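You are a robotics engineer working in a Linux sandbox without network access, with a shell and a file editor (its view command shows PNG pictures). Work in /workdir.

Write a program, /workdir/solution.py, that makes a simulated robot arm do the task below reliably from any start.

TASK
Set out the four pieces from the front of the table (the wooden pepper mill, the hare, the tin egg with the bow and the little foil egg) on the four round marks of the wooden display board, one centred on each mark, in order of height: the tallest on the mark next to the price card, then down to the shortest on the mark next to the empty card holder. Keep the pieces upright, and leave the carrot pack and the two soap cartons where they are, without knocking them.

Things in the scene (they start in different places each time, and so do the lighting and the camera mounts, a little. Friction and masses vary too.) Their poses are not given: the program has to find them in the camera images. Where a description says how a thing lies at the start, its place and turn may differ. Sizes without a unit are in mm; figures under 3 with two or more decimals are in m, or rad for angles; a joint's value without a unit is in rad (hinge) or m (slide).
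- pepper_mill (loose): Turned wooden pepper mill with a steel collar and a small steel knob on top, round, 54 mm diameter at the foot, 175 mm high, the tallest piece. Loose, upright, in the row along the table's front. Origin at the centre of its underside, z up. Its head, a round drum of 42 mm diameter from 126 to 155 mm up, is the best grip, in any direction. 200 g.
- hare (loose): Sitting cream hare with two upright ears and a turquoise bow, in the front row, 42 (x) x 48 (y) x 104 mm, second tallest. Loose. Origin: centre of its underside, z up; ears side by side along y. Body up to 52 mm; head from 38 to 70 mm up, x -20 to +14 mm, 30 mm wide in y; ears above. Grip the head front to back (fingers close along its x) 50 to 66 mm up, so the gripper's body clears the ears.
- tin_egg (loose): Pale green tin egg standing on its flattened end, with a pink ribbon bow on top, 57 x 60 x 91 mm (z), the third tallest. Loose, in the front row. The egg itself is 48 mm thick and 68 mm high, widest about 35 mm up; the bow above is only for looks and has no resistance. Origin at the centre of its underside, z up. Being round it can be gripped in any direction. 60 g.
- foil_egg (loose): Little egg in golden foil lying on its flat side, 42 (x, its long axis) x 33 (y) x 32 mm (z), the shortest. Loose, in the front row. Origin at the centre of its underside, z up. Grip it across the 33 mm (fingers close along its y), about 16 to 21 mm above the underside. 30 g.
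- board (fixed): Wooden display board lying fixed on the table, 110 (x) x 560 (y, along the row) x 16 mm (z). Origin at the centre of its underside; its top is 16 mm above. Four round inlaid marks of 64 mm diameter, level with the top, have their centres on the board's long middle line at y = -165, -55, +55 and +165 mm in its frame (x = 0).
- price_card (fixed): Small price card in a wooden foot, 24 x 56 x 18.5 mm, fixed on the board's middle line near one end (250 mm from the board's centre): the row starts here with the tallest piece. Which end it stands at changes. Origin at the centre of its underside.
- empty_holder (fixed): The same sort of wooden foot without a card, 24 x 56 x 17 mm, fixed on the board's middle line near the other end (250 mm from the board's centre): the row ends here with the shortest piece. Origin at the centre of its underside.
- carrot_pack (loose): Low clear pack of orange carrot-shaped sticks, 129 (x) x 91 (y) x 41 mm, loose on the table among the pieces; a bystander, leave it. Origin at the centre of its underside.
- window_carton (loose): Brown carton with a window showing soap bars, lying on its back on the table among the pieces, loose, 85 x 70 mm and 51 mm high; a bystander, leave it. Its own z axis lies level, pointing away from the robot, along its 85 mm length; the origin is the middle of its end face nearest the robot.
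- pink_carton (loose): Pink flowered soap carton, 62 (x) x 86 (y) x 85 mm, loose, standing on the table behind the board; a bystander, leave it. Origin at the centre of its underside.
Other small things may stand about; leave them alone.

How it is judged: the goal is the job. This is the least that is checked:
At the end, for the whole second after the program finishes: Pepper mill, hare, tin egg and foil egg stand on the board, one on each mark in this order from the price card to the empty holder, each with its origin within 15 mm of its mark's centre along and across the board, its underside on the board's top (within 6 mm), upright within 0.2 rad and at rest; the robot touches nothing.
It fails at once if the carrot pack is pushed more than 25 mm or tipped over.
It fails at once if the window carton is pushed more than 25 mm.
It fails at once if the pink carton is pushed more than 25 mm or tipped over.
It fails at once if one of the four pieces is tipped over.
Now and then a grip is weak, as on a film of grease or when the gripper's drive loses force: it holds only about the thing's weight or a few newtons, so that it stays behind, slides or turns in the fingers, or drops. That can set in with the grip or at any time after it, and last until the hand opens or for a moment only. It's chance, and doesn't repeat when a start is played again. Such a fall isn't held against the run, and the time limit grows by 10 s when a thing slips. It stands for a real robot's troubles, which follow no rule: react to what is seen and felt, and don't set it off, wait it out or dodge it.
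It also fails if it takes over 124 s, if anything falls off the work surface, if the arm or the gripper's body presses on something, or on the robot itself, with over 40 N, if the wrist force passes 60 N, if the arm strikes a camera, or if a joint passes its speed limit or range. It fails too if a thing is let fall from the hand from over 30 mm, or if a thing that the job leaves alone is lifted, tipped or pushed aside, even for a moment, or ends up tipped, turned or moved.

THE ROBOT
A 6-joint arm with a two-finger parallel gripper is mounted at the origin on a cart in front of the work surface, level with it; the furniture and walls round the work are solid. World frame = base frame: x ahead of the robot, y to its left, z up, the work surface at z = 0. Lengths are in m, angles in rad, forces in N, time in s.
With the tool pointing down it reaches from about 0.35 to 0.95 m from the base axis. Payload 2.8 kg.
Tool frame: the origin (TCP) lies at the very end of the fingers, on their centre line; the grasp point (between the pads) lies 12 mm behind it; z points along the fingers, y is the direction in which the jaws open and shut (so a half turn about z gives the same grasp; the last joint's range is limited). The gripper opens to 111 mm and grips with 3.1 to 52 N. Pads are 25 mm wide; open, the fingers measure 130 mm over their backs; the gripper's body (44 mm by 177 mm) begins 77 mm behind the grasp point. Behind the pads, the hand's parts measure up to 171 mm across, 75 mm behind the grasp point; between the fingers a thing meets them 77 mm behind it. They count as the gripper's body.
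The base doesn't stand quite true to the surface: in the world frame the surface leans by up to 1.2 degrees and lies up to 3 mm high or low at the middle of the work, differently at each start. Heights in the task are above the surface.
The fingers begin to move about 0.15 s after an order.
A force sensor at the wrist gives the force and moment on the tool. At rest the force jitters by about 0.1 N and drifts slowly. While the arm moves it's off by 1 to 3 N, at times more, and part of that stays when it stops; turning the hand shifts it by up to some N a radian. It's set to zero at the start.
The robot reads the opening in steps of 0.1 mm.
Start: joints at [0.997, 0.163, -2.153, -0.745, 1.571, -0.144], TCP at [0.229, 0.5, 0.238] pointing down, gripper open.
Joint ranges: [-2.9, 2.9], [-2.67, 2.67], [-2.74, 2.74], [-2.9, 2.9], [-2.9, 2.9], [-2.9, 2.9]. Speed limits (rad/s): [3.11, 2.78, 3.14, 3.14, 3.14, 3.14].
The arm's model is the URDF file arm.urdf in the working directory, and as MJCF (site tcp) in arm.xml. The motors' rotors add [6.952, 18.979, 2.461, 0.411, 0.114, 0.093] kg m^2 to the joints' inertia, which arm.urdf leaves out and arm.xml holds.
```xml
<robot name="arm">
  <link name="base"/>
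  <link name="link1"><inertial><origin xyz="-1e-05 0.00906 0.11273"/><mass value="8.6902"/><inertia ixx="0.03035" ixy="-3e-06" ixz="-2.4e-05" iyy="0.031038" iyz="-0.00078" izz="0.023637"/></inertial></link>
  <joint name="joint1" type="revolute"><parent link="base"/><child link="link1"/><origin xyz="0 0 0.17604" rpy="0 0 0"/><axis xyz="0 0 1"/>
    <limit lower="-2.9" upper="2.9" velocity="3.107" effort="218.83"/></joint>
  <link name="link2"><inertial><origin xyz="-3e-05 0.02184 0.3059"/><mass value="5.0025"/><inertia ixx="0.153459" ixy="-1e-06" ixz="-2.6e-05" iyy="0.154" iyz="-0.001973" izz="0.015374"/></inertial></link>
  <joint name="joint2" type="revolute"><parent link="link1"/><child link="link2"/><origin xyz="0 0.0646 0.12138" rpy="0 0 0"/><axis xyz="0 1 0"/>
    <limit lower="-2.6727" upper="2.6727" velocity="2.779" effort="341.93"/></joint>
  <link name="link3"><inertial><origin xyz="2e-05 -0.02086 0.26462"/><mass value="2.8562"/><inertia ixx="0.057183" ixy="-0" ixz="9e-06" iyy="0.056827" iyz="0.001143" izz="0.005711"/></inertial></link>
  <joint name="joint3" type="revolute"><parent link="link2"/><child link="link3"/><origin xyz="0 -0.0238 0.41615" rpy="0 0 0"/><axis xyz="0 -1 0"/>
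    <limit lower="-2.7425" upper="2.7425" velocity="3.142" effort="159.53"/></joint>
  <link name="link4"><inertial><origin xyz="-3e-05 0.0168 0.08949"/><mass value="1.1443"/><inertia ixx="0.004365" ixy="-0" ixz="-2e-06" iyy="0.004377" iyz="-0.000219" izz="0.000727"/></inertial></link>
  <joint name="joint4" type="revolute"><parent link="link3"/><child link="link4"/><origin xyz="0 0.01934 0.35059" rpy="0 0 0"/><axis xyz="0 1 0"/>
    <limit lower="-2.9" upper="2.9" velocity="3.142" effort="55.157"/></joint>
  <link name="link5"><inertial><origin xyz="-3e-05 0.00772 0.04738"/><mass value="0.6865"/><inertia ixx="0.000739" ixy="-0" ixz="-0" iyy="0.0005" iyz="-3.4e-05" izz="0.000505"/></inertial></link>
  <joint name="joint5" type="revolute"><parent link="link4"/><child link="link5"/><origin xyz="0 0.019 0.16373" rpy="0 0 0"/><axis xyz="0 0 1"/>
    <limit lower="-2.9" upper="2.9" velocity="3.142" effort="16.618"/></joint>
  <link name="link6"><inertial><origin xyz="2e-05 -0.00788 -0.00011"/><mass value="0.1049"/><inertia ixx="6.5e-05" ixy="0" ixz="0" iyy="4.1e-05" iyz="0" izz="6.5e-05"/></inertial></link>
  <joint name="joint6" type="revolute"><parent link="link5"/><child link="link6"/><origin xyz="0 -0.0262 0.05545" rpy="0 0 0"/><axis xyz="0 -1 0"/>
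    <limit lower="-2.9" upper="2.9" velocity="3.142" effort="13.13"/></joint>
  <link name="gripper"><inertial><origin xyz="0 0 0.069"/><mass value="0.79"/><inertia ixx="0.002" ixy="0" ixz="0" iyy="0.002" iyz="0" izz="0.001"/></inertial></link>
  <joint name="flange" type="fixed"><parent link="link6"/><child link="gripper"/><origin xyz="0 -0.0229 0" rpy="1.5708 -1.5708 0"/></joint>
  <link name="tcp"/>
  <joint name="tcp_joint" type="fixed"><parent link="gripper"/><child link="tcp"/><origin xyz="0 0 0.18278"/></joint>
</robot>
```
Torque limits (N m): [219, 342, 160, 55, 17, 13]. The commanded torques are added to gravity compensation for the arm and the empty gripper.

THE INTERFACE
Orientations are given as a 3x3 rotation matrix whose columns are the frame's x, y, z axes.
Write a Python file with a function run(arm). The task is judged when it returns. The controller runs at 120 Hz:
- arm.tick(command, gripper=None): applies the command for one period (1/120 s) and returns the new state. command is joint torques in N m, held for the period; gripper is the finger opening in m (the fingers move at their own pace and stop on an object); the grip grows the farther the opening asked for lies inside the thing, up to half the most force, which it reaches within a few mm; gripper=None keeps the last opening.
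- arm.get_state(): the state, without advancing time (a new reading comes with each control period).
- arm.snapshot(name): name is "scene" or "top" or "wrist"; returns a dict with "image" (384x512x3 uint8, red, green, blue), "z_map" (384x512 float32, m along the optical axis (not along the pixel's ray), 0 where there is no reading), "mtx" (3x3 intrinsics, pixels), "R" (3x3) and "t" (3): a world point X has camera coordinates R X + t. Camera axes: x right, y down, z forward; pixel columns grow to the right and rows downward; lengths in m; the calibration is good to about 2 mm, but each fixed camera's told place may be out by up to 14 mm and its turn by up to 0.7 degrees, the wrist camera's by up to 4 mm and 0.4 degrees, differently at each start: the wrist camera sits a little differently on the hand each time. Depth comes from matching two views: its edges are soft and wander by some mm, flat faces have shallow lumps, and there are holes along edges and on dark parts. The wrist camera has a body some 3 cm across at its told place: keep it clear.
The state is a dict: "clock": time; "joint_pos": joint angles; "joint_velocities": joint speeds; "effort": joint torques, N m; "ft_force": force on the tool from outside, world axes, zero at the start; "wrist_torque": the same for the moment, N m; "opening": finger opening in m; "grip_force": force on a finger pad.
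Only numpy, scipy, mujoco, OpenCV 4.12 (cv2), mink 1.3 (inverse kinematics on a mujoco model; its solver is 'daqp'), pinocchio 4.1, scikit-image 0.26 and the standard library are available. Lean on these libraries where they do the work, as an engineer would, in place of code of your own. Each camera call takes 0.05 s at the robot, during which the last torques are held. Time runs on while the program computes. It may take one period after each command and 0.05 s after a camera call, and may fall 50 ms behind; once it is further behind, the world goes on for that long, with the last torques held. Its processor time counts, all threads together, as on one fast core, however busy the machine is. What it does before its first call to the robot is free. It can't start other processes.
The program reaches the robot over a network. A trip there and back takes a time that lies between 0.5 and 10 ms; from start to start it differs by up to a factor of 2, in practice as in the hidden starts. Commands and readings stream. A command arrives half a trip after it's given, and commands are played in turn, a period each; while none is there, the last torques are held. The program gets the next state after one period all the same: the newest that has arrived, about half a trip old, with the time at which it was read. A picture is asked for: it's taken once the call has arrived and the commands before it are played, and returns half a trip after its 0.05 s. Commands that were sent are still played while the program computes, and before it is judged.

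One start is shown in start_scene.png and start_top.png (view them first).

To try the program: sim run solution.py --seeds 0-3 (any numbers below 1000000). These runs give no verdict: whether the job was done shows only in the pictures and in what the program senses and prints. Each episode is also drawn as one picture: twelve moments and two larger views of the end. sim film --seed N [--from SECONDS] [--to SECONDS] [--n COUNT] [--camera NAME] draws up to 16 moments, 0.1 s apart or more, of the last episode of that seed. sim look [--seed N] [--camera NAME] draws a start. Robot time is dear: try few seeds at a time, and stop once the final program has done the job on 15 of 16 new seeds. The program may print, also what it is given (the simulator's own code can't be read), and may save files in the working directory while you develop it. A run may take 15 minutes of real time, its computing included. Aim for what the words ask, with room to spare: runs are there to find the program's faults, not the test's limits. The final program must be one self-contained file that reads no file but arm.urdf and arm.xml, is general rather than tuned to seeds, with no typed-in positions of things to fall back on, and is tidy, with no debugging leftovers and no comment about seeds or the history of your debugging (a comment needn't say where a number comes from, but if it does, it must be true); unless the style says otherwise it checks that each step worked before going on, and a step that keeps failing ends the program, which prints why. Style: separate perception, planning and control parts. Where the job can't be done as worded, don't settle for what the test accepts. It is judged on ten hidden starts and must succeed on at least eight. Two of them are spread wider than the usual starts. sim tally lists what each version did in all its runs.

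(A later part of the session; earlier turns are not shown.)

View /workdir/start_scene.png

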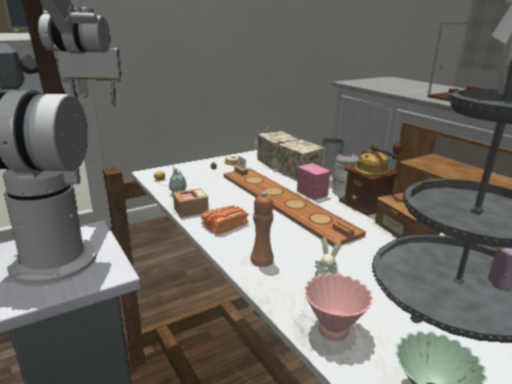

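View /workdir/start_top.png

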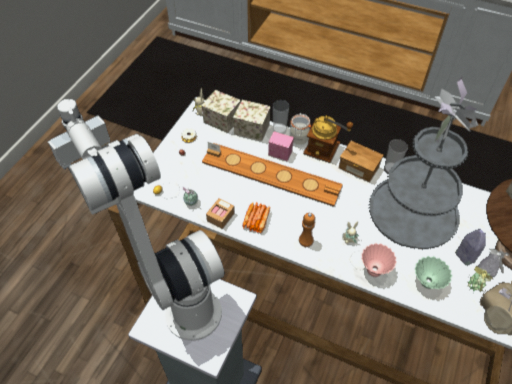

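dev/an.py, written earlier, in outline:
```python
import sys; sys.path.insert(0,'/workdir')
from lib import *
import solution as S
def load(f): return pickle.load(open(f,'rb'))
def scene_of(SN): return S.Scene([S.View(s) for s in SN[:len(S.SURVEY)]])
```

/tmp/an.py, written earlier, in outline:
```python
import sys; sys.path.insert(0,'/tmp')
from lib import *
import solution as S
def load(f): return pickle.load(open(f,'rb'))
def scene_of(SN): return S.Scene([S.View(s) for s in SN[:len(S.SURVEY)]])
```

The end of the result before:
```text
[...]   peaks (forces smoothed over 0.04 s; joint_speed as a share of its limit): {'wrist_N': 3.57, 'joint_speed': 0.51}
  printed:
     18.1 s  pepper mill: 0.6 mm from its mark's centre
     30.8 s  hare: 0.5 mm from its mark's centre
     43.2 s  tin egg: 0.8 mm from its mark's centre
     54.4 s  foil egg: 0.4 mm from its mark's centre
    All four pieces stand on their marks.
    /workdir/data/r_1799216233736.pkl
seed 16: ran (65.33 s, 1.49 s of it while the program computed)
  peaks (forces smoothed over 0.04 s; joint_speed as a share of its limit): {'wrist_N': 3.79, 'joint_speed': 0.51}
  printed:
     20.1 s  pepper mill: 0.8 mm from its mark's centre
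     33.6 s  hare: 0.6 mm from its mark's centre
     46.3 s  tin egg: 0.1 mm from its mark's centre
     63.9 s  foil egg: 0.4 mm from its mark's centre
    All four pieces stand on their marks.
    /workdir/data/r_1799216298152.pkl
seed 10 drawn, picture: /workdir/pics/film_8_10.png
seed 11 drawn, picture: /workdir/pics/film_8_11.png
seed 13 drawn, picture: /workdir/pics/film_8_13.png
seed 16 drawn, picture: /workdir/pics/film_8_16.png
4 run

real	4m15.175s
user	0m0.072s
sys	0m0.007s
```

```bash
cd /workdir; cat > dev/maps.py <<'E'
from an import *
ims=[]
for f in sys.argv[1:]:
    L,SN,EV=load(f); sc=scene_of(SN); ims.append(cv2.resize(drawmap(sc,EV)[:,100:1550],None,fx=.65,fy=.65,interpolation=cv2.INTER_AREA)); print(f)
    for e in EV:
        x=e[4]
        if e[1]=='plan_carry': print('  ',x[0],'r %.3f'%np.hypot(*x[1][:2]),'yaw %.2f->%.2f'%(x[1][3],x[4][0][-1,3]),'open %.3f clear %.3f'%x[2:4],'zmax %.3f'%(x[4][0][:,2].max()-x[1][2]),'T %.1f'%x[4][1].sum(),end='')
        if e[1]=='close': print(' close %.4f %.1f'%x,end='')
        if e[1]=='lower': print(' low %.4f'%(x[0][2]-.016-[k for k in S.KINDS if k.name==x[1]][0].tcp_height),end='')
        if e[1]=='transfer': print(' ',x[1])
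    sh=np.array([e[4] for e in EV if e[1]=='shift']); print('   shift',np.percentile(sh,[50,95,100])*1e3,'|q|max',np.abs(L[:,7:13]).max(0))
    v=S.View(SN[0]); p,R=fk(SN[0]['q']); P=(S.transform(v.told@sc.calibration.mount,v.cloud(v.sound()&(v.depth<.19))[0])-p)@R*1e3
    pad=(P[:,2]>-40)&(P[:,2]<-10)&(np.abs(P[:,0])<7); fr=(P[:,2]>-60)&(P[:,2]<-30)&(np.abs(P[:,1])>59.5)&(np.abs(P[:,1])<62); cr=(P[:,1]>68)&(P[:,1]<80)&(P[:,2]>-92)&(P[:,0]>14)
    print('   pads y',np.median(P[pad&(P[:,1]>0),1]).round(1),np.median(P[pad&(P[:,1]<0),1]).round(1),'front x',np.median(P[fr&(P[:,0]>5),0]).round(1),'carriage z',np.percentile(P[cr,2],90).round(1),'mount',sc.calibration.mount[:3,3]*1e3)
grid(ims,2,'maps.png')
E
python dev/maps.py data/r_1799216192237.pkl data/r_1799216304945.pkl data/r_1799216233736.pkl data/r_1799216298152.pkl
```

View /workdir/pics/maps.png

View /workdir/pics/film_8_11.png

```text
data/r_1799216192237.pkl
   pepper mill r 0.557 yaw 0.00->0.00 open 0.066 clear 0.050 zmax 0.024 T 1.4 close 0.0415 26.0 low -0.0001  None
   hare r 0.480 yaw -1.32->-1.32 open 0.058 clear 0.050 zmax 0.024 T 1.9 close 0.0322 26.0 low -0.0004  None
   tin egg r 0.489 yaw 0.00->0.84 open 0.072 clear 0.025 zmax 0.024 T 2.4 close 0.0466 26.0 low -0.0003  None
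   foil egg r 0.538 yaw 0.49->0.91 open 0.057 clear 0.050 zmax 0.024 T 4.3 close 0.0306 26.0 low -0.0004  None
   shift [0.268  0.2904 0.2953] |q|max [0.9966 0.8264 2.4732 1.5938 2.0117 1.4982]
   pads y 55.8 -55.1 front x 12.6 carriage z -84.5 mount [ 3.4214 -2.2996 -2.5249]
data/r_1799216304945.pkl
   pepper mill r 0.566 yaw 0.00->0.00 open 0.066 clear 0.050 zmax 0.024 T 2.1 close 0.0415 26.0 low 0.0013  None
   tin egg r 0.483 yaw 0.00->0.00 open 0.072 clear 0.041 zmax 0.024 T 1.6 close 0.0466 26.0 low -0.0002  None
   foil egg r 0.624 yaw -0.14->1.12 open 0.057 clear 0.050 zmax 0.024 T 9.1 close 0.0307 26.0 low -0.0002  None
   hare r 0.584 yaw -0.23->-1.49 open 0.046 clear 0.007 zmax 0.024 T 5.2 close 0.0322 26.0 low -0.0002  None
   shift [0.2739 0.3046 0.3302] |q|max [0.9966 0.8565 2.5173 1.6872 2.0117 1.7844]
   pads y 56.0 -55.1 front x 12.7 carriage z -84.6 mount [ 0.9147 -3.2566 -2.5122]
data/r_1799216233736.pkl
   pepper mill r 0.429 yaw 0.00->0.00 open 0.066 clear 0.050 zmax 0.024 T 2.4 close 0.0415 26.0 low -0.0002  None
   hare r 0.496 yaw -1.23->-1.23 open 0.058 clear 0.046 zmax 0.024 T 4.3 close 0.0322 26.0 low -0.0004  None
   tin egg r 0.495 yaw 0.00->-1.05 open 0.072 clear 0.050 zmax 0.024 T 4.0 close 0.0464 26.0 low -0.0004  None
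   foil egg r 0.555 yaw 0.31->1.15 open 0.057 clear 0.032 zmax 0.024 T 3.0 close 0.0310 26.0 low -0.0004  None
   shift [0.2753 0.2979 0.3116] |q|max [0.9966 0.8076 2.5935 1.6854 2.0118 1.6   ]
   pads y 56.1 -54.9 front x 12.7 carriage z -84.3 mount [-0.3424 -1.9123  1.8439]
data/r_1799216298152.pkl
   pepper mill r 0.475 yaw 0.00->0.00 open 0.066 clear 0.050 zmax 0.024 T 3.9 close 0.0414 26.0 low 0.0001  None
   hare r 0.640 yaw 0.15->0.78 open 0.058 clear 0.020 zmax 0.024 T 5.7 close 0.0322 26.0 low -0.0006  None
   tin egg r 0.563 yaw 0.00->-0.84 open 0.072 clear 0.032 zmax 0.024 T 4.4 close 0.0468 26.0 low -0.0001  None
   foil egg r 0.494 yaw -1.10->0.99 open 0.057 clear 0.041 zmax 0.024 T 9.5 close 0.0307 26.0 low -0.0005  None
   shift [0.2623 0.283  0.2975] |q|max [0.9966 0.9282 2.4712 1.6457 2.0117 1.4982]
   pads y 55.4 -55.0 front x 12.5 carriage z -83.7 mount [ 1.8832 -2.9702  2.2391]
```

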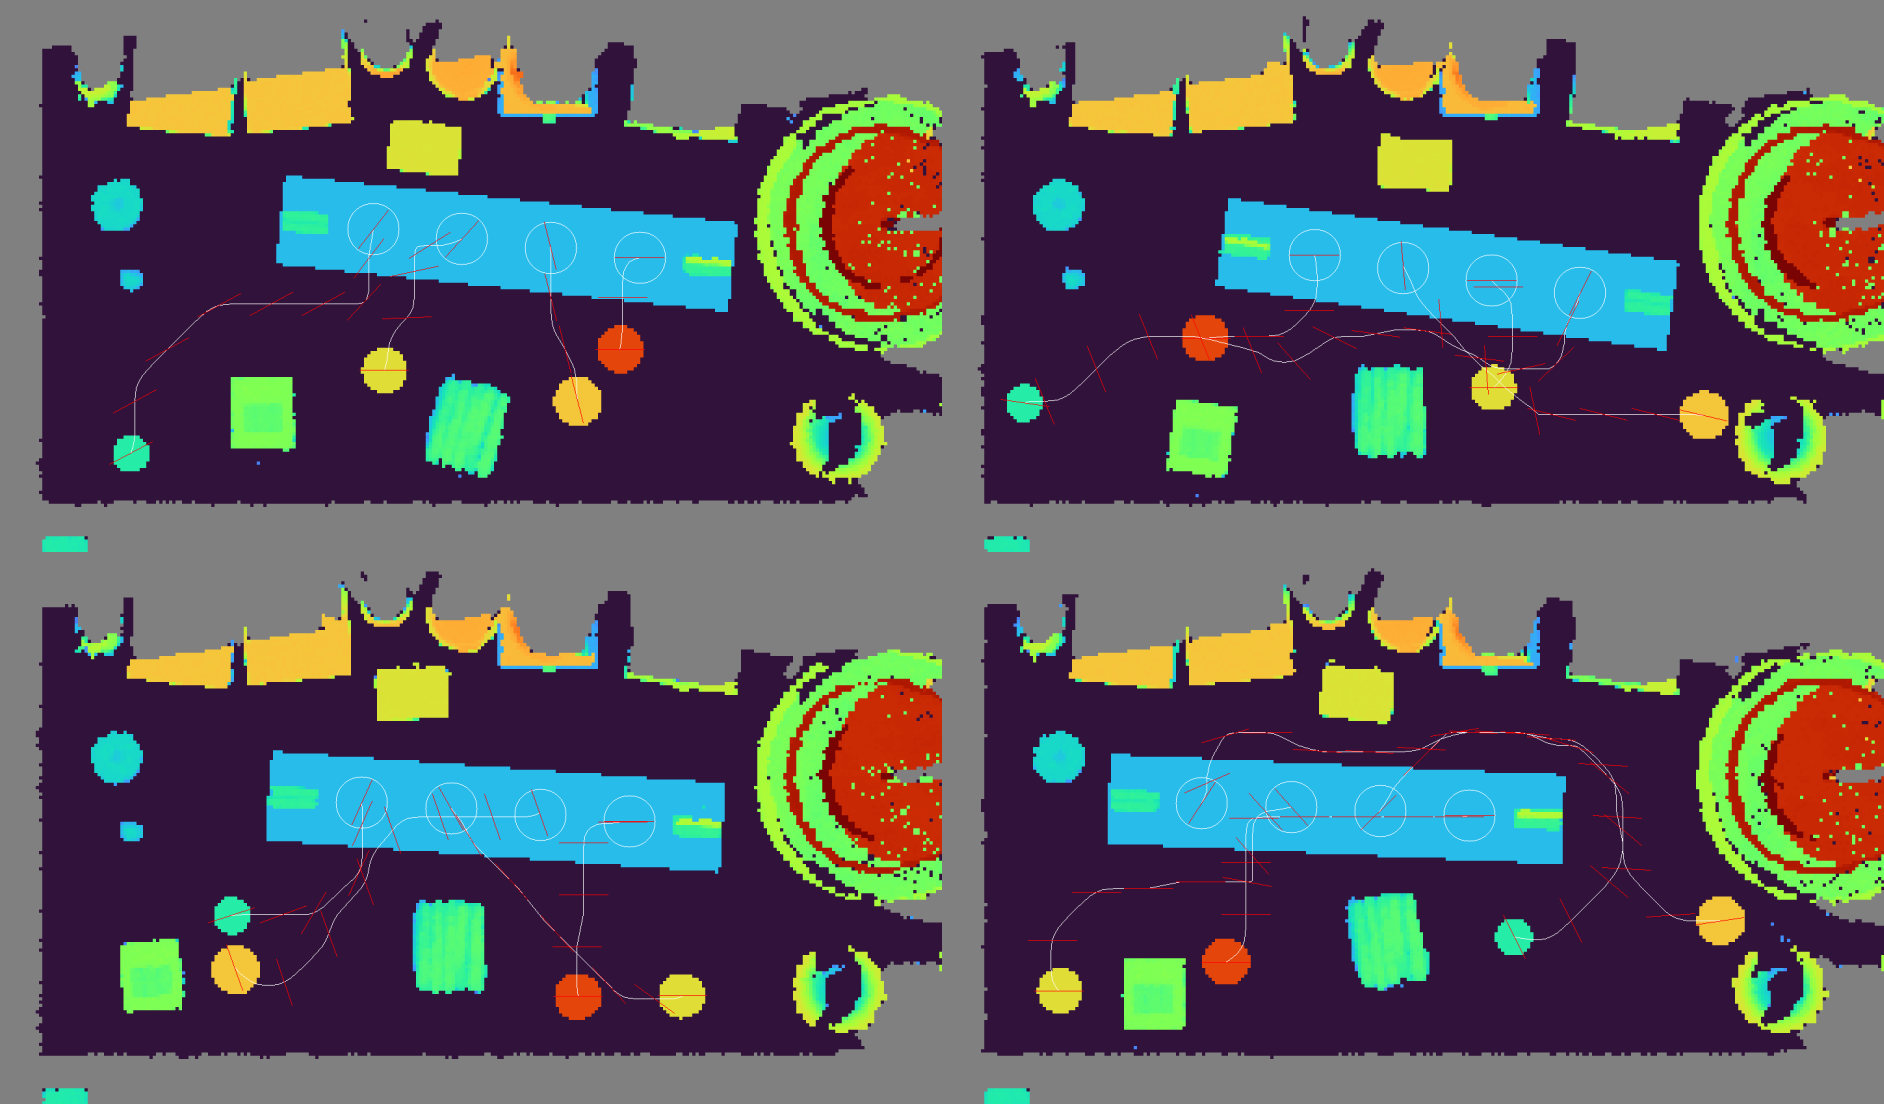

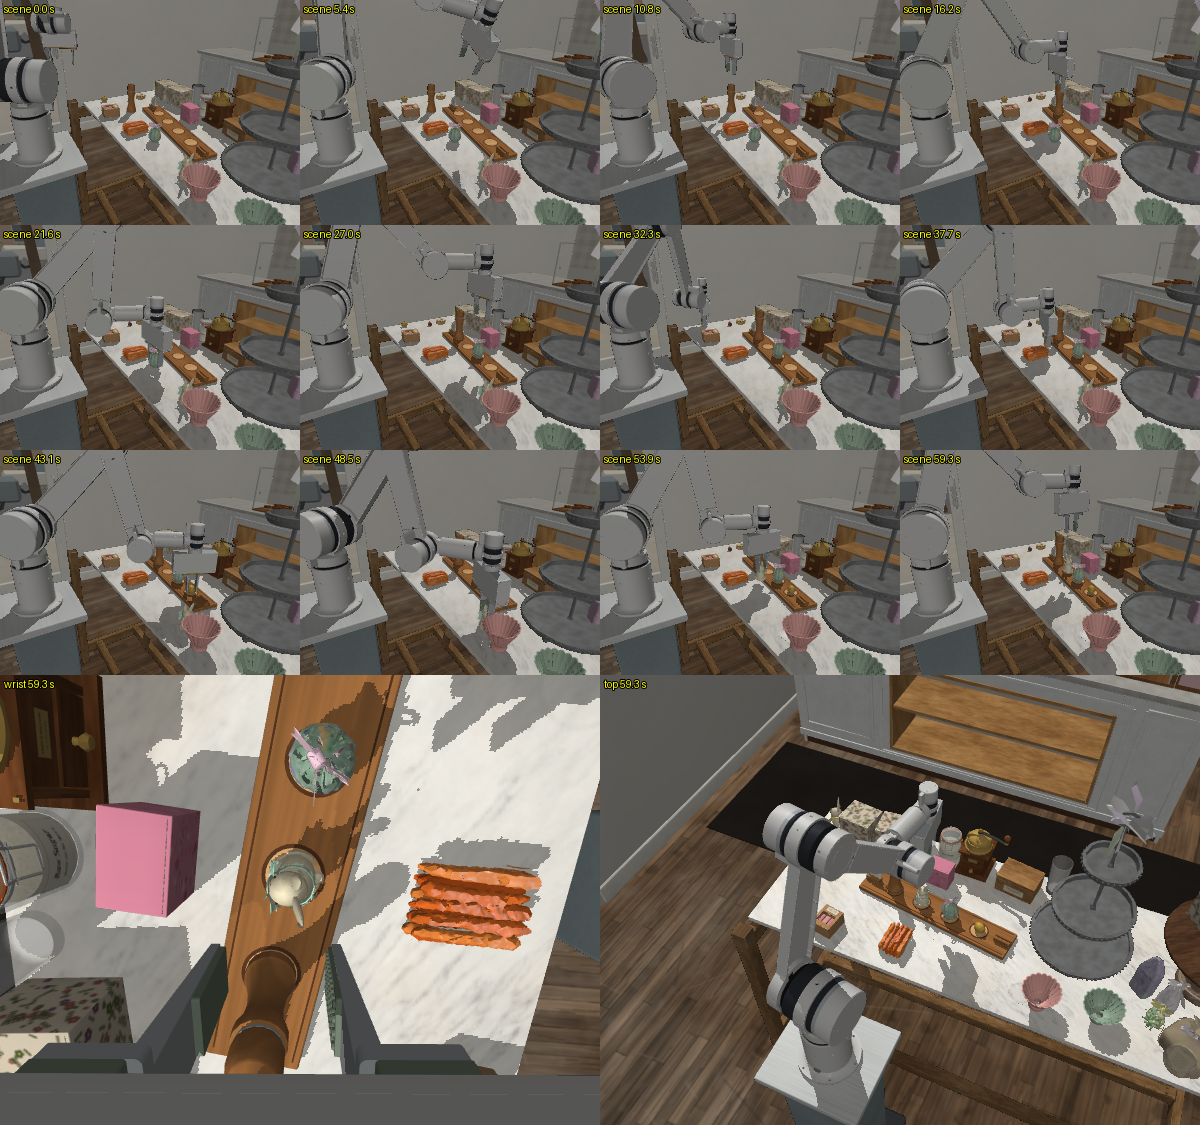

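```bash
cd /workdir; cat > dev/v7.py <<'E'
from an import *
V,_=pickle.load(open(sorted(glob.glob('data/p1*'))[0],'rb')); ims=[]
SS=[];ST=[]
for s in V:
    if s['name']=='wrist': continue
    v=S.View(s); P=S.transform(v.told,v.cloud(v.sound()&(v.depth<3))[0]); p,R=fk(s['q']); a=s['q'][0]
    P=P-p; P[:,:2]=P[:,:2]@S.turn(a); P=P[(np.abs(P[:,1])<0.16)&(P[:,0]>-0.35)&(P[:,0]<0.15)&(P[:,2]>-0.03)&(P[:,2]<0.4)]*1e3
    SS.append((P[:,0],P[:,2])); ST.append((P[P[:,2]>150,0],P[P[:,2]>150,1]))
ims=[plot(SS,'side',800,700),plot(ST,'top',800,700)]
L,SN,EV=load('data/r_1799216304945.pkl')
for e in [e for e in EV if e[1]=='lower'][:2]:
    k=(L[:,0]>e[0]-1.1)&(L[:,0]<e[0]+.5); z=np.array([fk(q)[0][2] for q in L[k,7:13]])
    ims.append(plot([(L[k,0],L[k,27]),(L[k,0],(z-z[-1])*1e3)],e[4][1],800,700,True))
grid(ims,2,'v7.png')
oc=S.has_colour_of; osm=S.sight_mark
for f in sorted(glob.glob('data/r_*')):
    L,SN,EV=load(f); n=[]
    S.sight_mark=lambda *a:(n.append(osm(*a)),n[-1])[1]
    sc=scene_of(SN); P,C=sc.calibration.cloud([S.View(s) for s in SN[:6]]); w=np.median(C[np.abs(P[:,2])<0.003],0)
    print(f,'sightings',np.array([x is not None for x in n]).reshape(6,4).sum(1),'table',w)
    S.has_colour_of=lambda *a:True
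    for k,p in sc.pieces.items():
        mk=(np.linalg.norm(P[:,:2]-p.grip,axis=1)<k.radius+.008); b=mk&(P[:,2]>k.band[0])&(P[:,2]<k.band[1]); c=C[b].astype(float); c=np.median(c/c.sum(1,keepdims=True),0)
        print('   %12s r/g %.2f g/b %.2f top %.1f'%(k.name,c[0]/c[1],c[1]/c[2],(np.sort(P[mk,2])[-5]-k.height)*1e3),[(None if (r:=S.fit_piece(k2,P,C,p.grip,sc.board)) is None else round(r[1]*1e3,2)) for k2 in S.KINDS])
    S.has_colour_of=oc
E
python dev/v7.py
```

View /workdir/pics/v7.png

```text
data/r_1799215952266.pkl sightings [0 4 2 4 4 2] table [184. 182. 176.]
    pepper mill r/g 1.50 g/b 1.62 top 0.7 [np.float64(0.56), None, None, None]
           hare r/g 1.05 g/b 1.16 top -4.2 [None, np.float64(0.6), None, None]
        tin egg r/g 0.85 g/b 1.14 top -3.2 [None, None, np.float64(1.02), None]
       foil egg r/g 1.24 g/b 2.08 top 1.4 [None, None, None, np.float64(0.54)]
data/r_1799216192237.pkl sightings [0 3 2 3 3 2] table [190. 183. 169.]
    pepper mill r/g 1.55 g/b 1.71 top 1.4 [np.float64(0.5), None, None, None]
           hare r/g 1.08 g/b 1.22 top -3.3 [None, np.float64(0.56), None, None]
        tin egg r/g 0.88 g/b 1.19 top -3.4 [None, None, np.float64(1.09), None]
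       foil egg r/g 1.27 g/b 2.17 top 1.1 [None, None, None, np.float64(0.65)]
data/r_1799216233736.pkl sightings [1 3 2 3 3 2] table [209. 206. 198.]
    pepper mill r/g 1.39 g/b 1.40 top 1.1 [np.float64(0.4), None, None, None]
           hare r/g 1.05 g/b 1.17 top -3.8 [None, np.float64(0.6), None, None]
        tin egg r/g 0.89 g/b 1.12 top -3.8 [None, None, np.float64(1.43), None]
       foil egg r/g 1.22 g/b 1.85 top 1.2 [None, None, None, np.float64(0.55)]
data/r_1799216298152.pkl sightings [0 4 1 4 4 1] table [184. 182. 181.]
    pepper mill r/g 1.48 g/b 1.51 top 0.6 [np.float64(0.59), None, None, None]
           hare r/g 1.05 g/b 1.16 top -4.0 [None, np.float64(0.58), None, None]
        tin egg r/g 0.88 g/b 1.14 top -5.7 [None, None, np.float64(1.27), None]
       foil egg r/g 1.21 g/b 1.61 top 1.4 [None, None, None, np.float64(0.56)]
data/r_1799216304945.pkl sightings [0 3 2 3 3 3] table [201. 193. 186.]
    pepper mill r/g 1.53 g/b 1.71 top 1.4 [np.float64(0.56), None, None, None]
           hare r/g 1.08 g/b 1.17 top -3.9 [None, np.float64(0.69), None, None]
        tin egg r/g 0.88 g/b 1.14 top -3.8 [None, None, np.float64(1.34), None]
       foil egg r/g 1.27 g/b 2.09 top 1.2 [None, None, None, np.float64(0.59)]
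```

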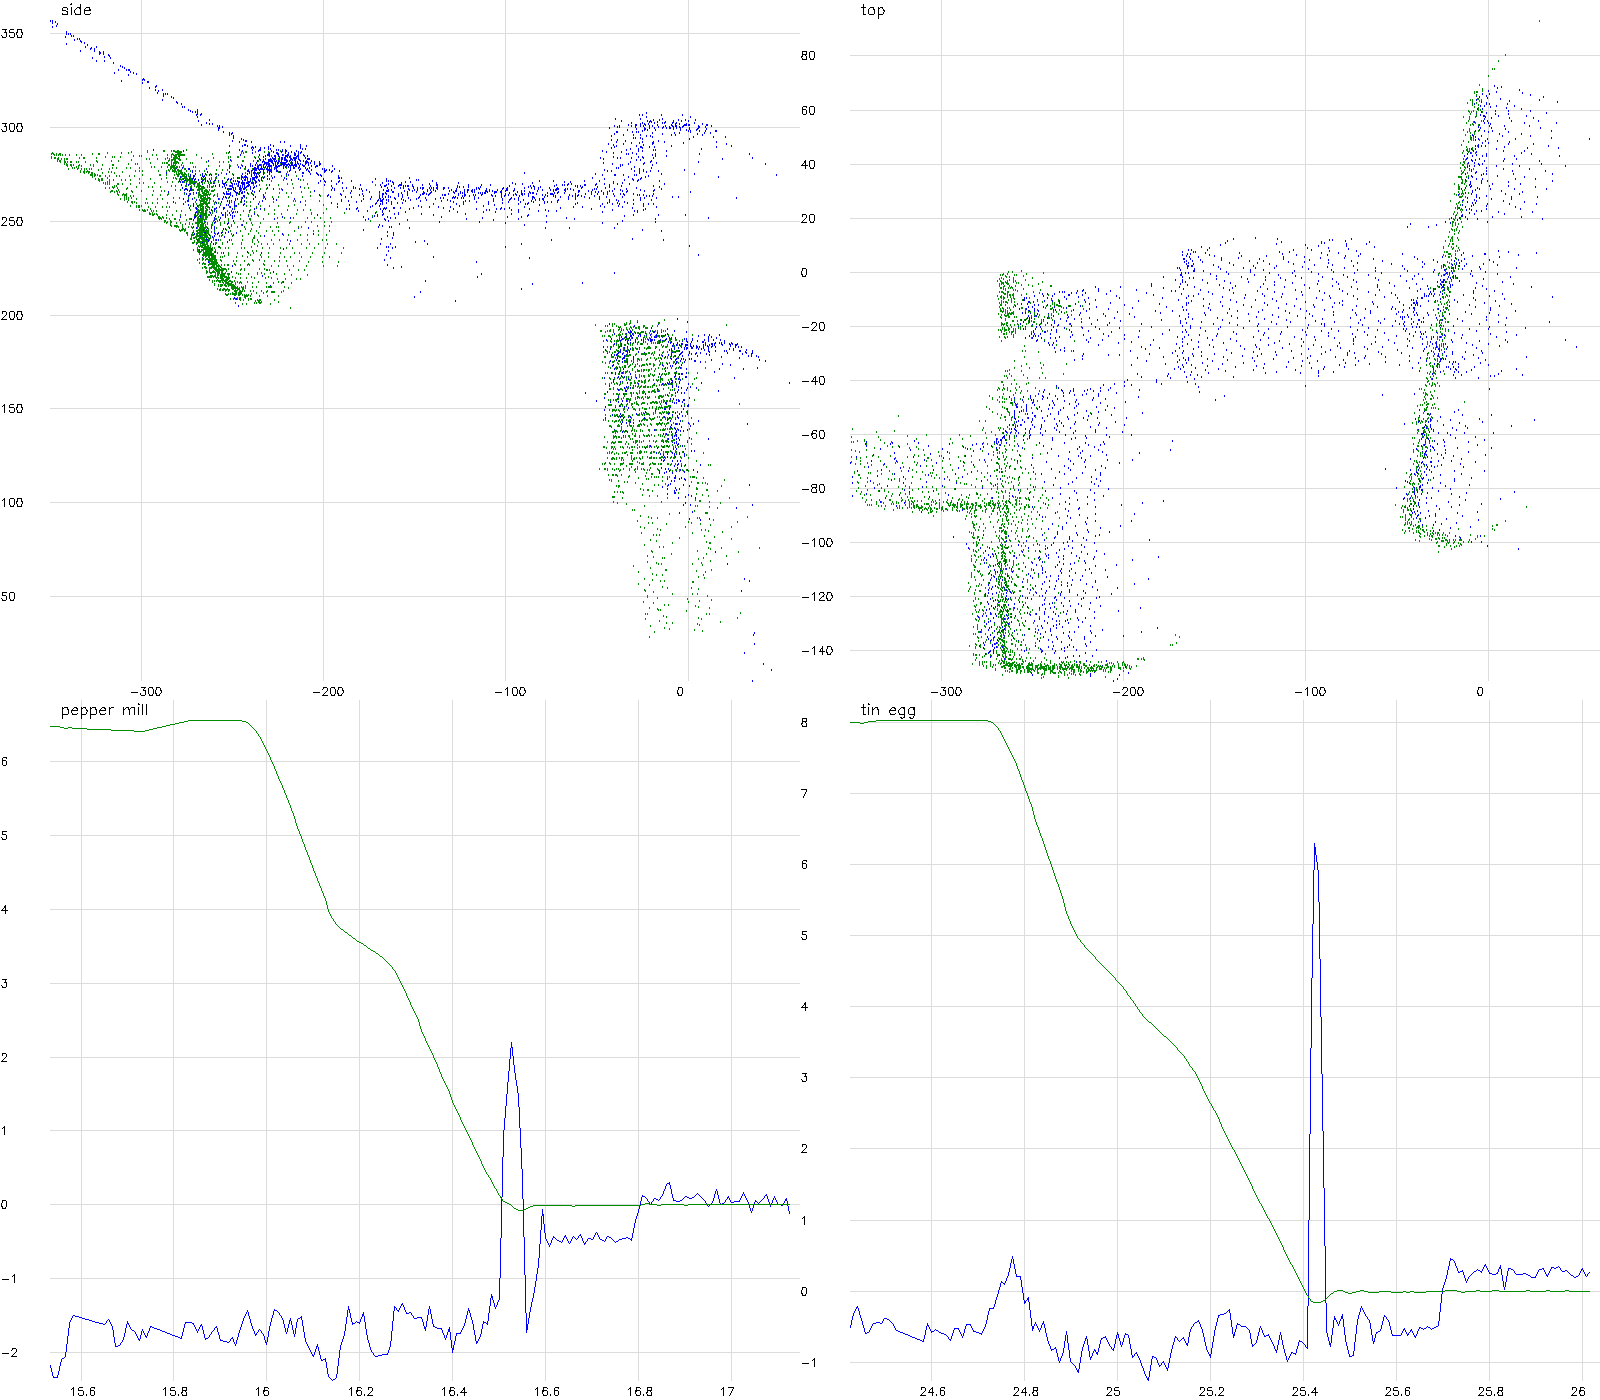

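```bash
cd /workdir; cat > dev/v8.py <<'E'
from an import *
from scipy.optimize import least_squares
for k in (S.TIN_EGG,S.FOIL_EGG):
  for f in sorted(glob.glob('data/r_*'))[1:]:
    L,SN,EV=load(f); sc=scene_of(SN); P,C=sc.calibration.cloud([S.View(s) for s in SN[:6]]); p=sc.pieces[k]
    Q=P[(np.linalg.norm(P[:,:2]-p.grip,axis=1)<k.radius+.008)&(P[:,2]>k.band[0])&(P[:,2]<k.band[1])]
    def r(x):
        ax=x[2:5]; l=np.c_[(Q[:,:2]-x[:2])@S.turn(p.yaw),Q[:,2]-x[5]]/ax; s=np.linalg.norm(l,axis=1); return s*(s-1)/np.linalg.norm(l/ax,axis=1)
    o=least_squares(r,np.r_[p.grip,k.axes,k.core],loss='cauchy',f_scale=.001,x_scale=.01); print(k.name,(o.x[:2]-p.grip)*1e3,o.x[2:]*1e3,np.median(abs(o.fun))*1e3)
for f in sorted(glob.glob('data/r_*'))[1:]:
    L,SN,EV=load(f); F=L[:,25:28]; a=np.zeros(3);b=np.zeros(3);J=[]
    for x in F: a+=.3*(x-a); b+=.04*(x-b); J.append(np.linalg.norm(a-b))
    J=np.array(J); ts=np.array([e[0] for e in EV if e[1]=='shift']); mk=np.abs(L[:,0][:,None]-ts).min(1)<.1; print('jolt carry',J[mk].max())
E
python dev/v8.py
```

```text
tin egg [-1.5651  0.9195] [28.0544 27.7882 48.2866 21.0384] 0.7785624964165473
tin egg [-1.909   0.2092] [27.7861 26.3419 42.3473 27.3883] 0.7105074353689489
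tin egg [-1.1586  0.9262] [31.1117 29.0539 61.2847  8.9775] 0.8443580644679723
tin egg [-1.7336  0.6919] [29.6795 28.4178 51.7036 17.4921] 0.8572059288172809
foil egg [ 0.1946 -0.0938] [20.6781 15.6492 15.8456 16.4864] 0.5368364378127738
foil egg [ 0.225  -0.0688] [19.9488 15.2244 14.7796 17.5559] 0.4952509336073192
foil egg [0.3087 0.0654] [20.3049 15.1964 15.0105 17.0597] 0.556768672511252
foil egg [ 0.3823 -0.2293] [18.9366 14.9882 13.1487 18.8164] 0.5188899479698058
jolt carry 1.9846438908233741
jolt carry 1.662012676529735
jolt carry 2.0629595818123434
jolt carry 1.645703278629758
```

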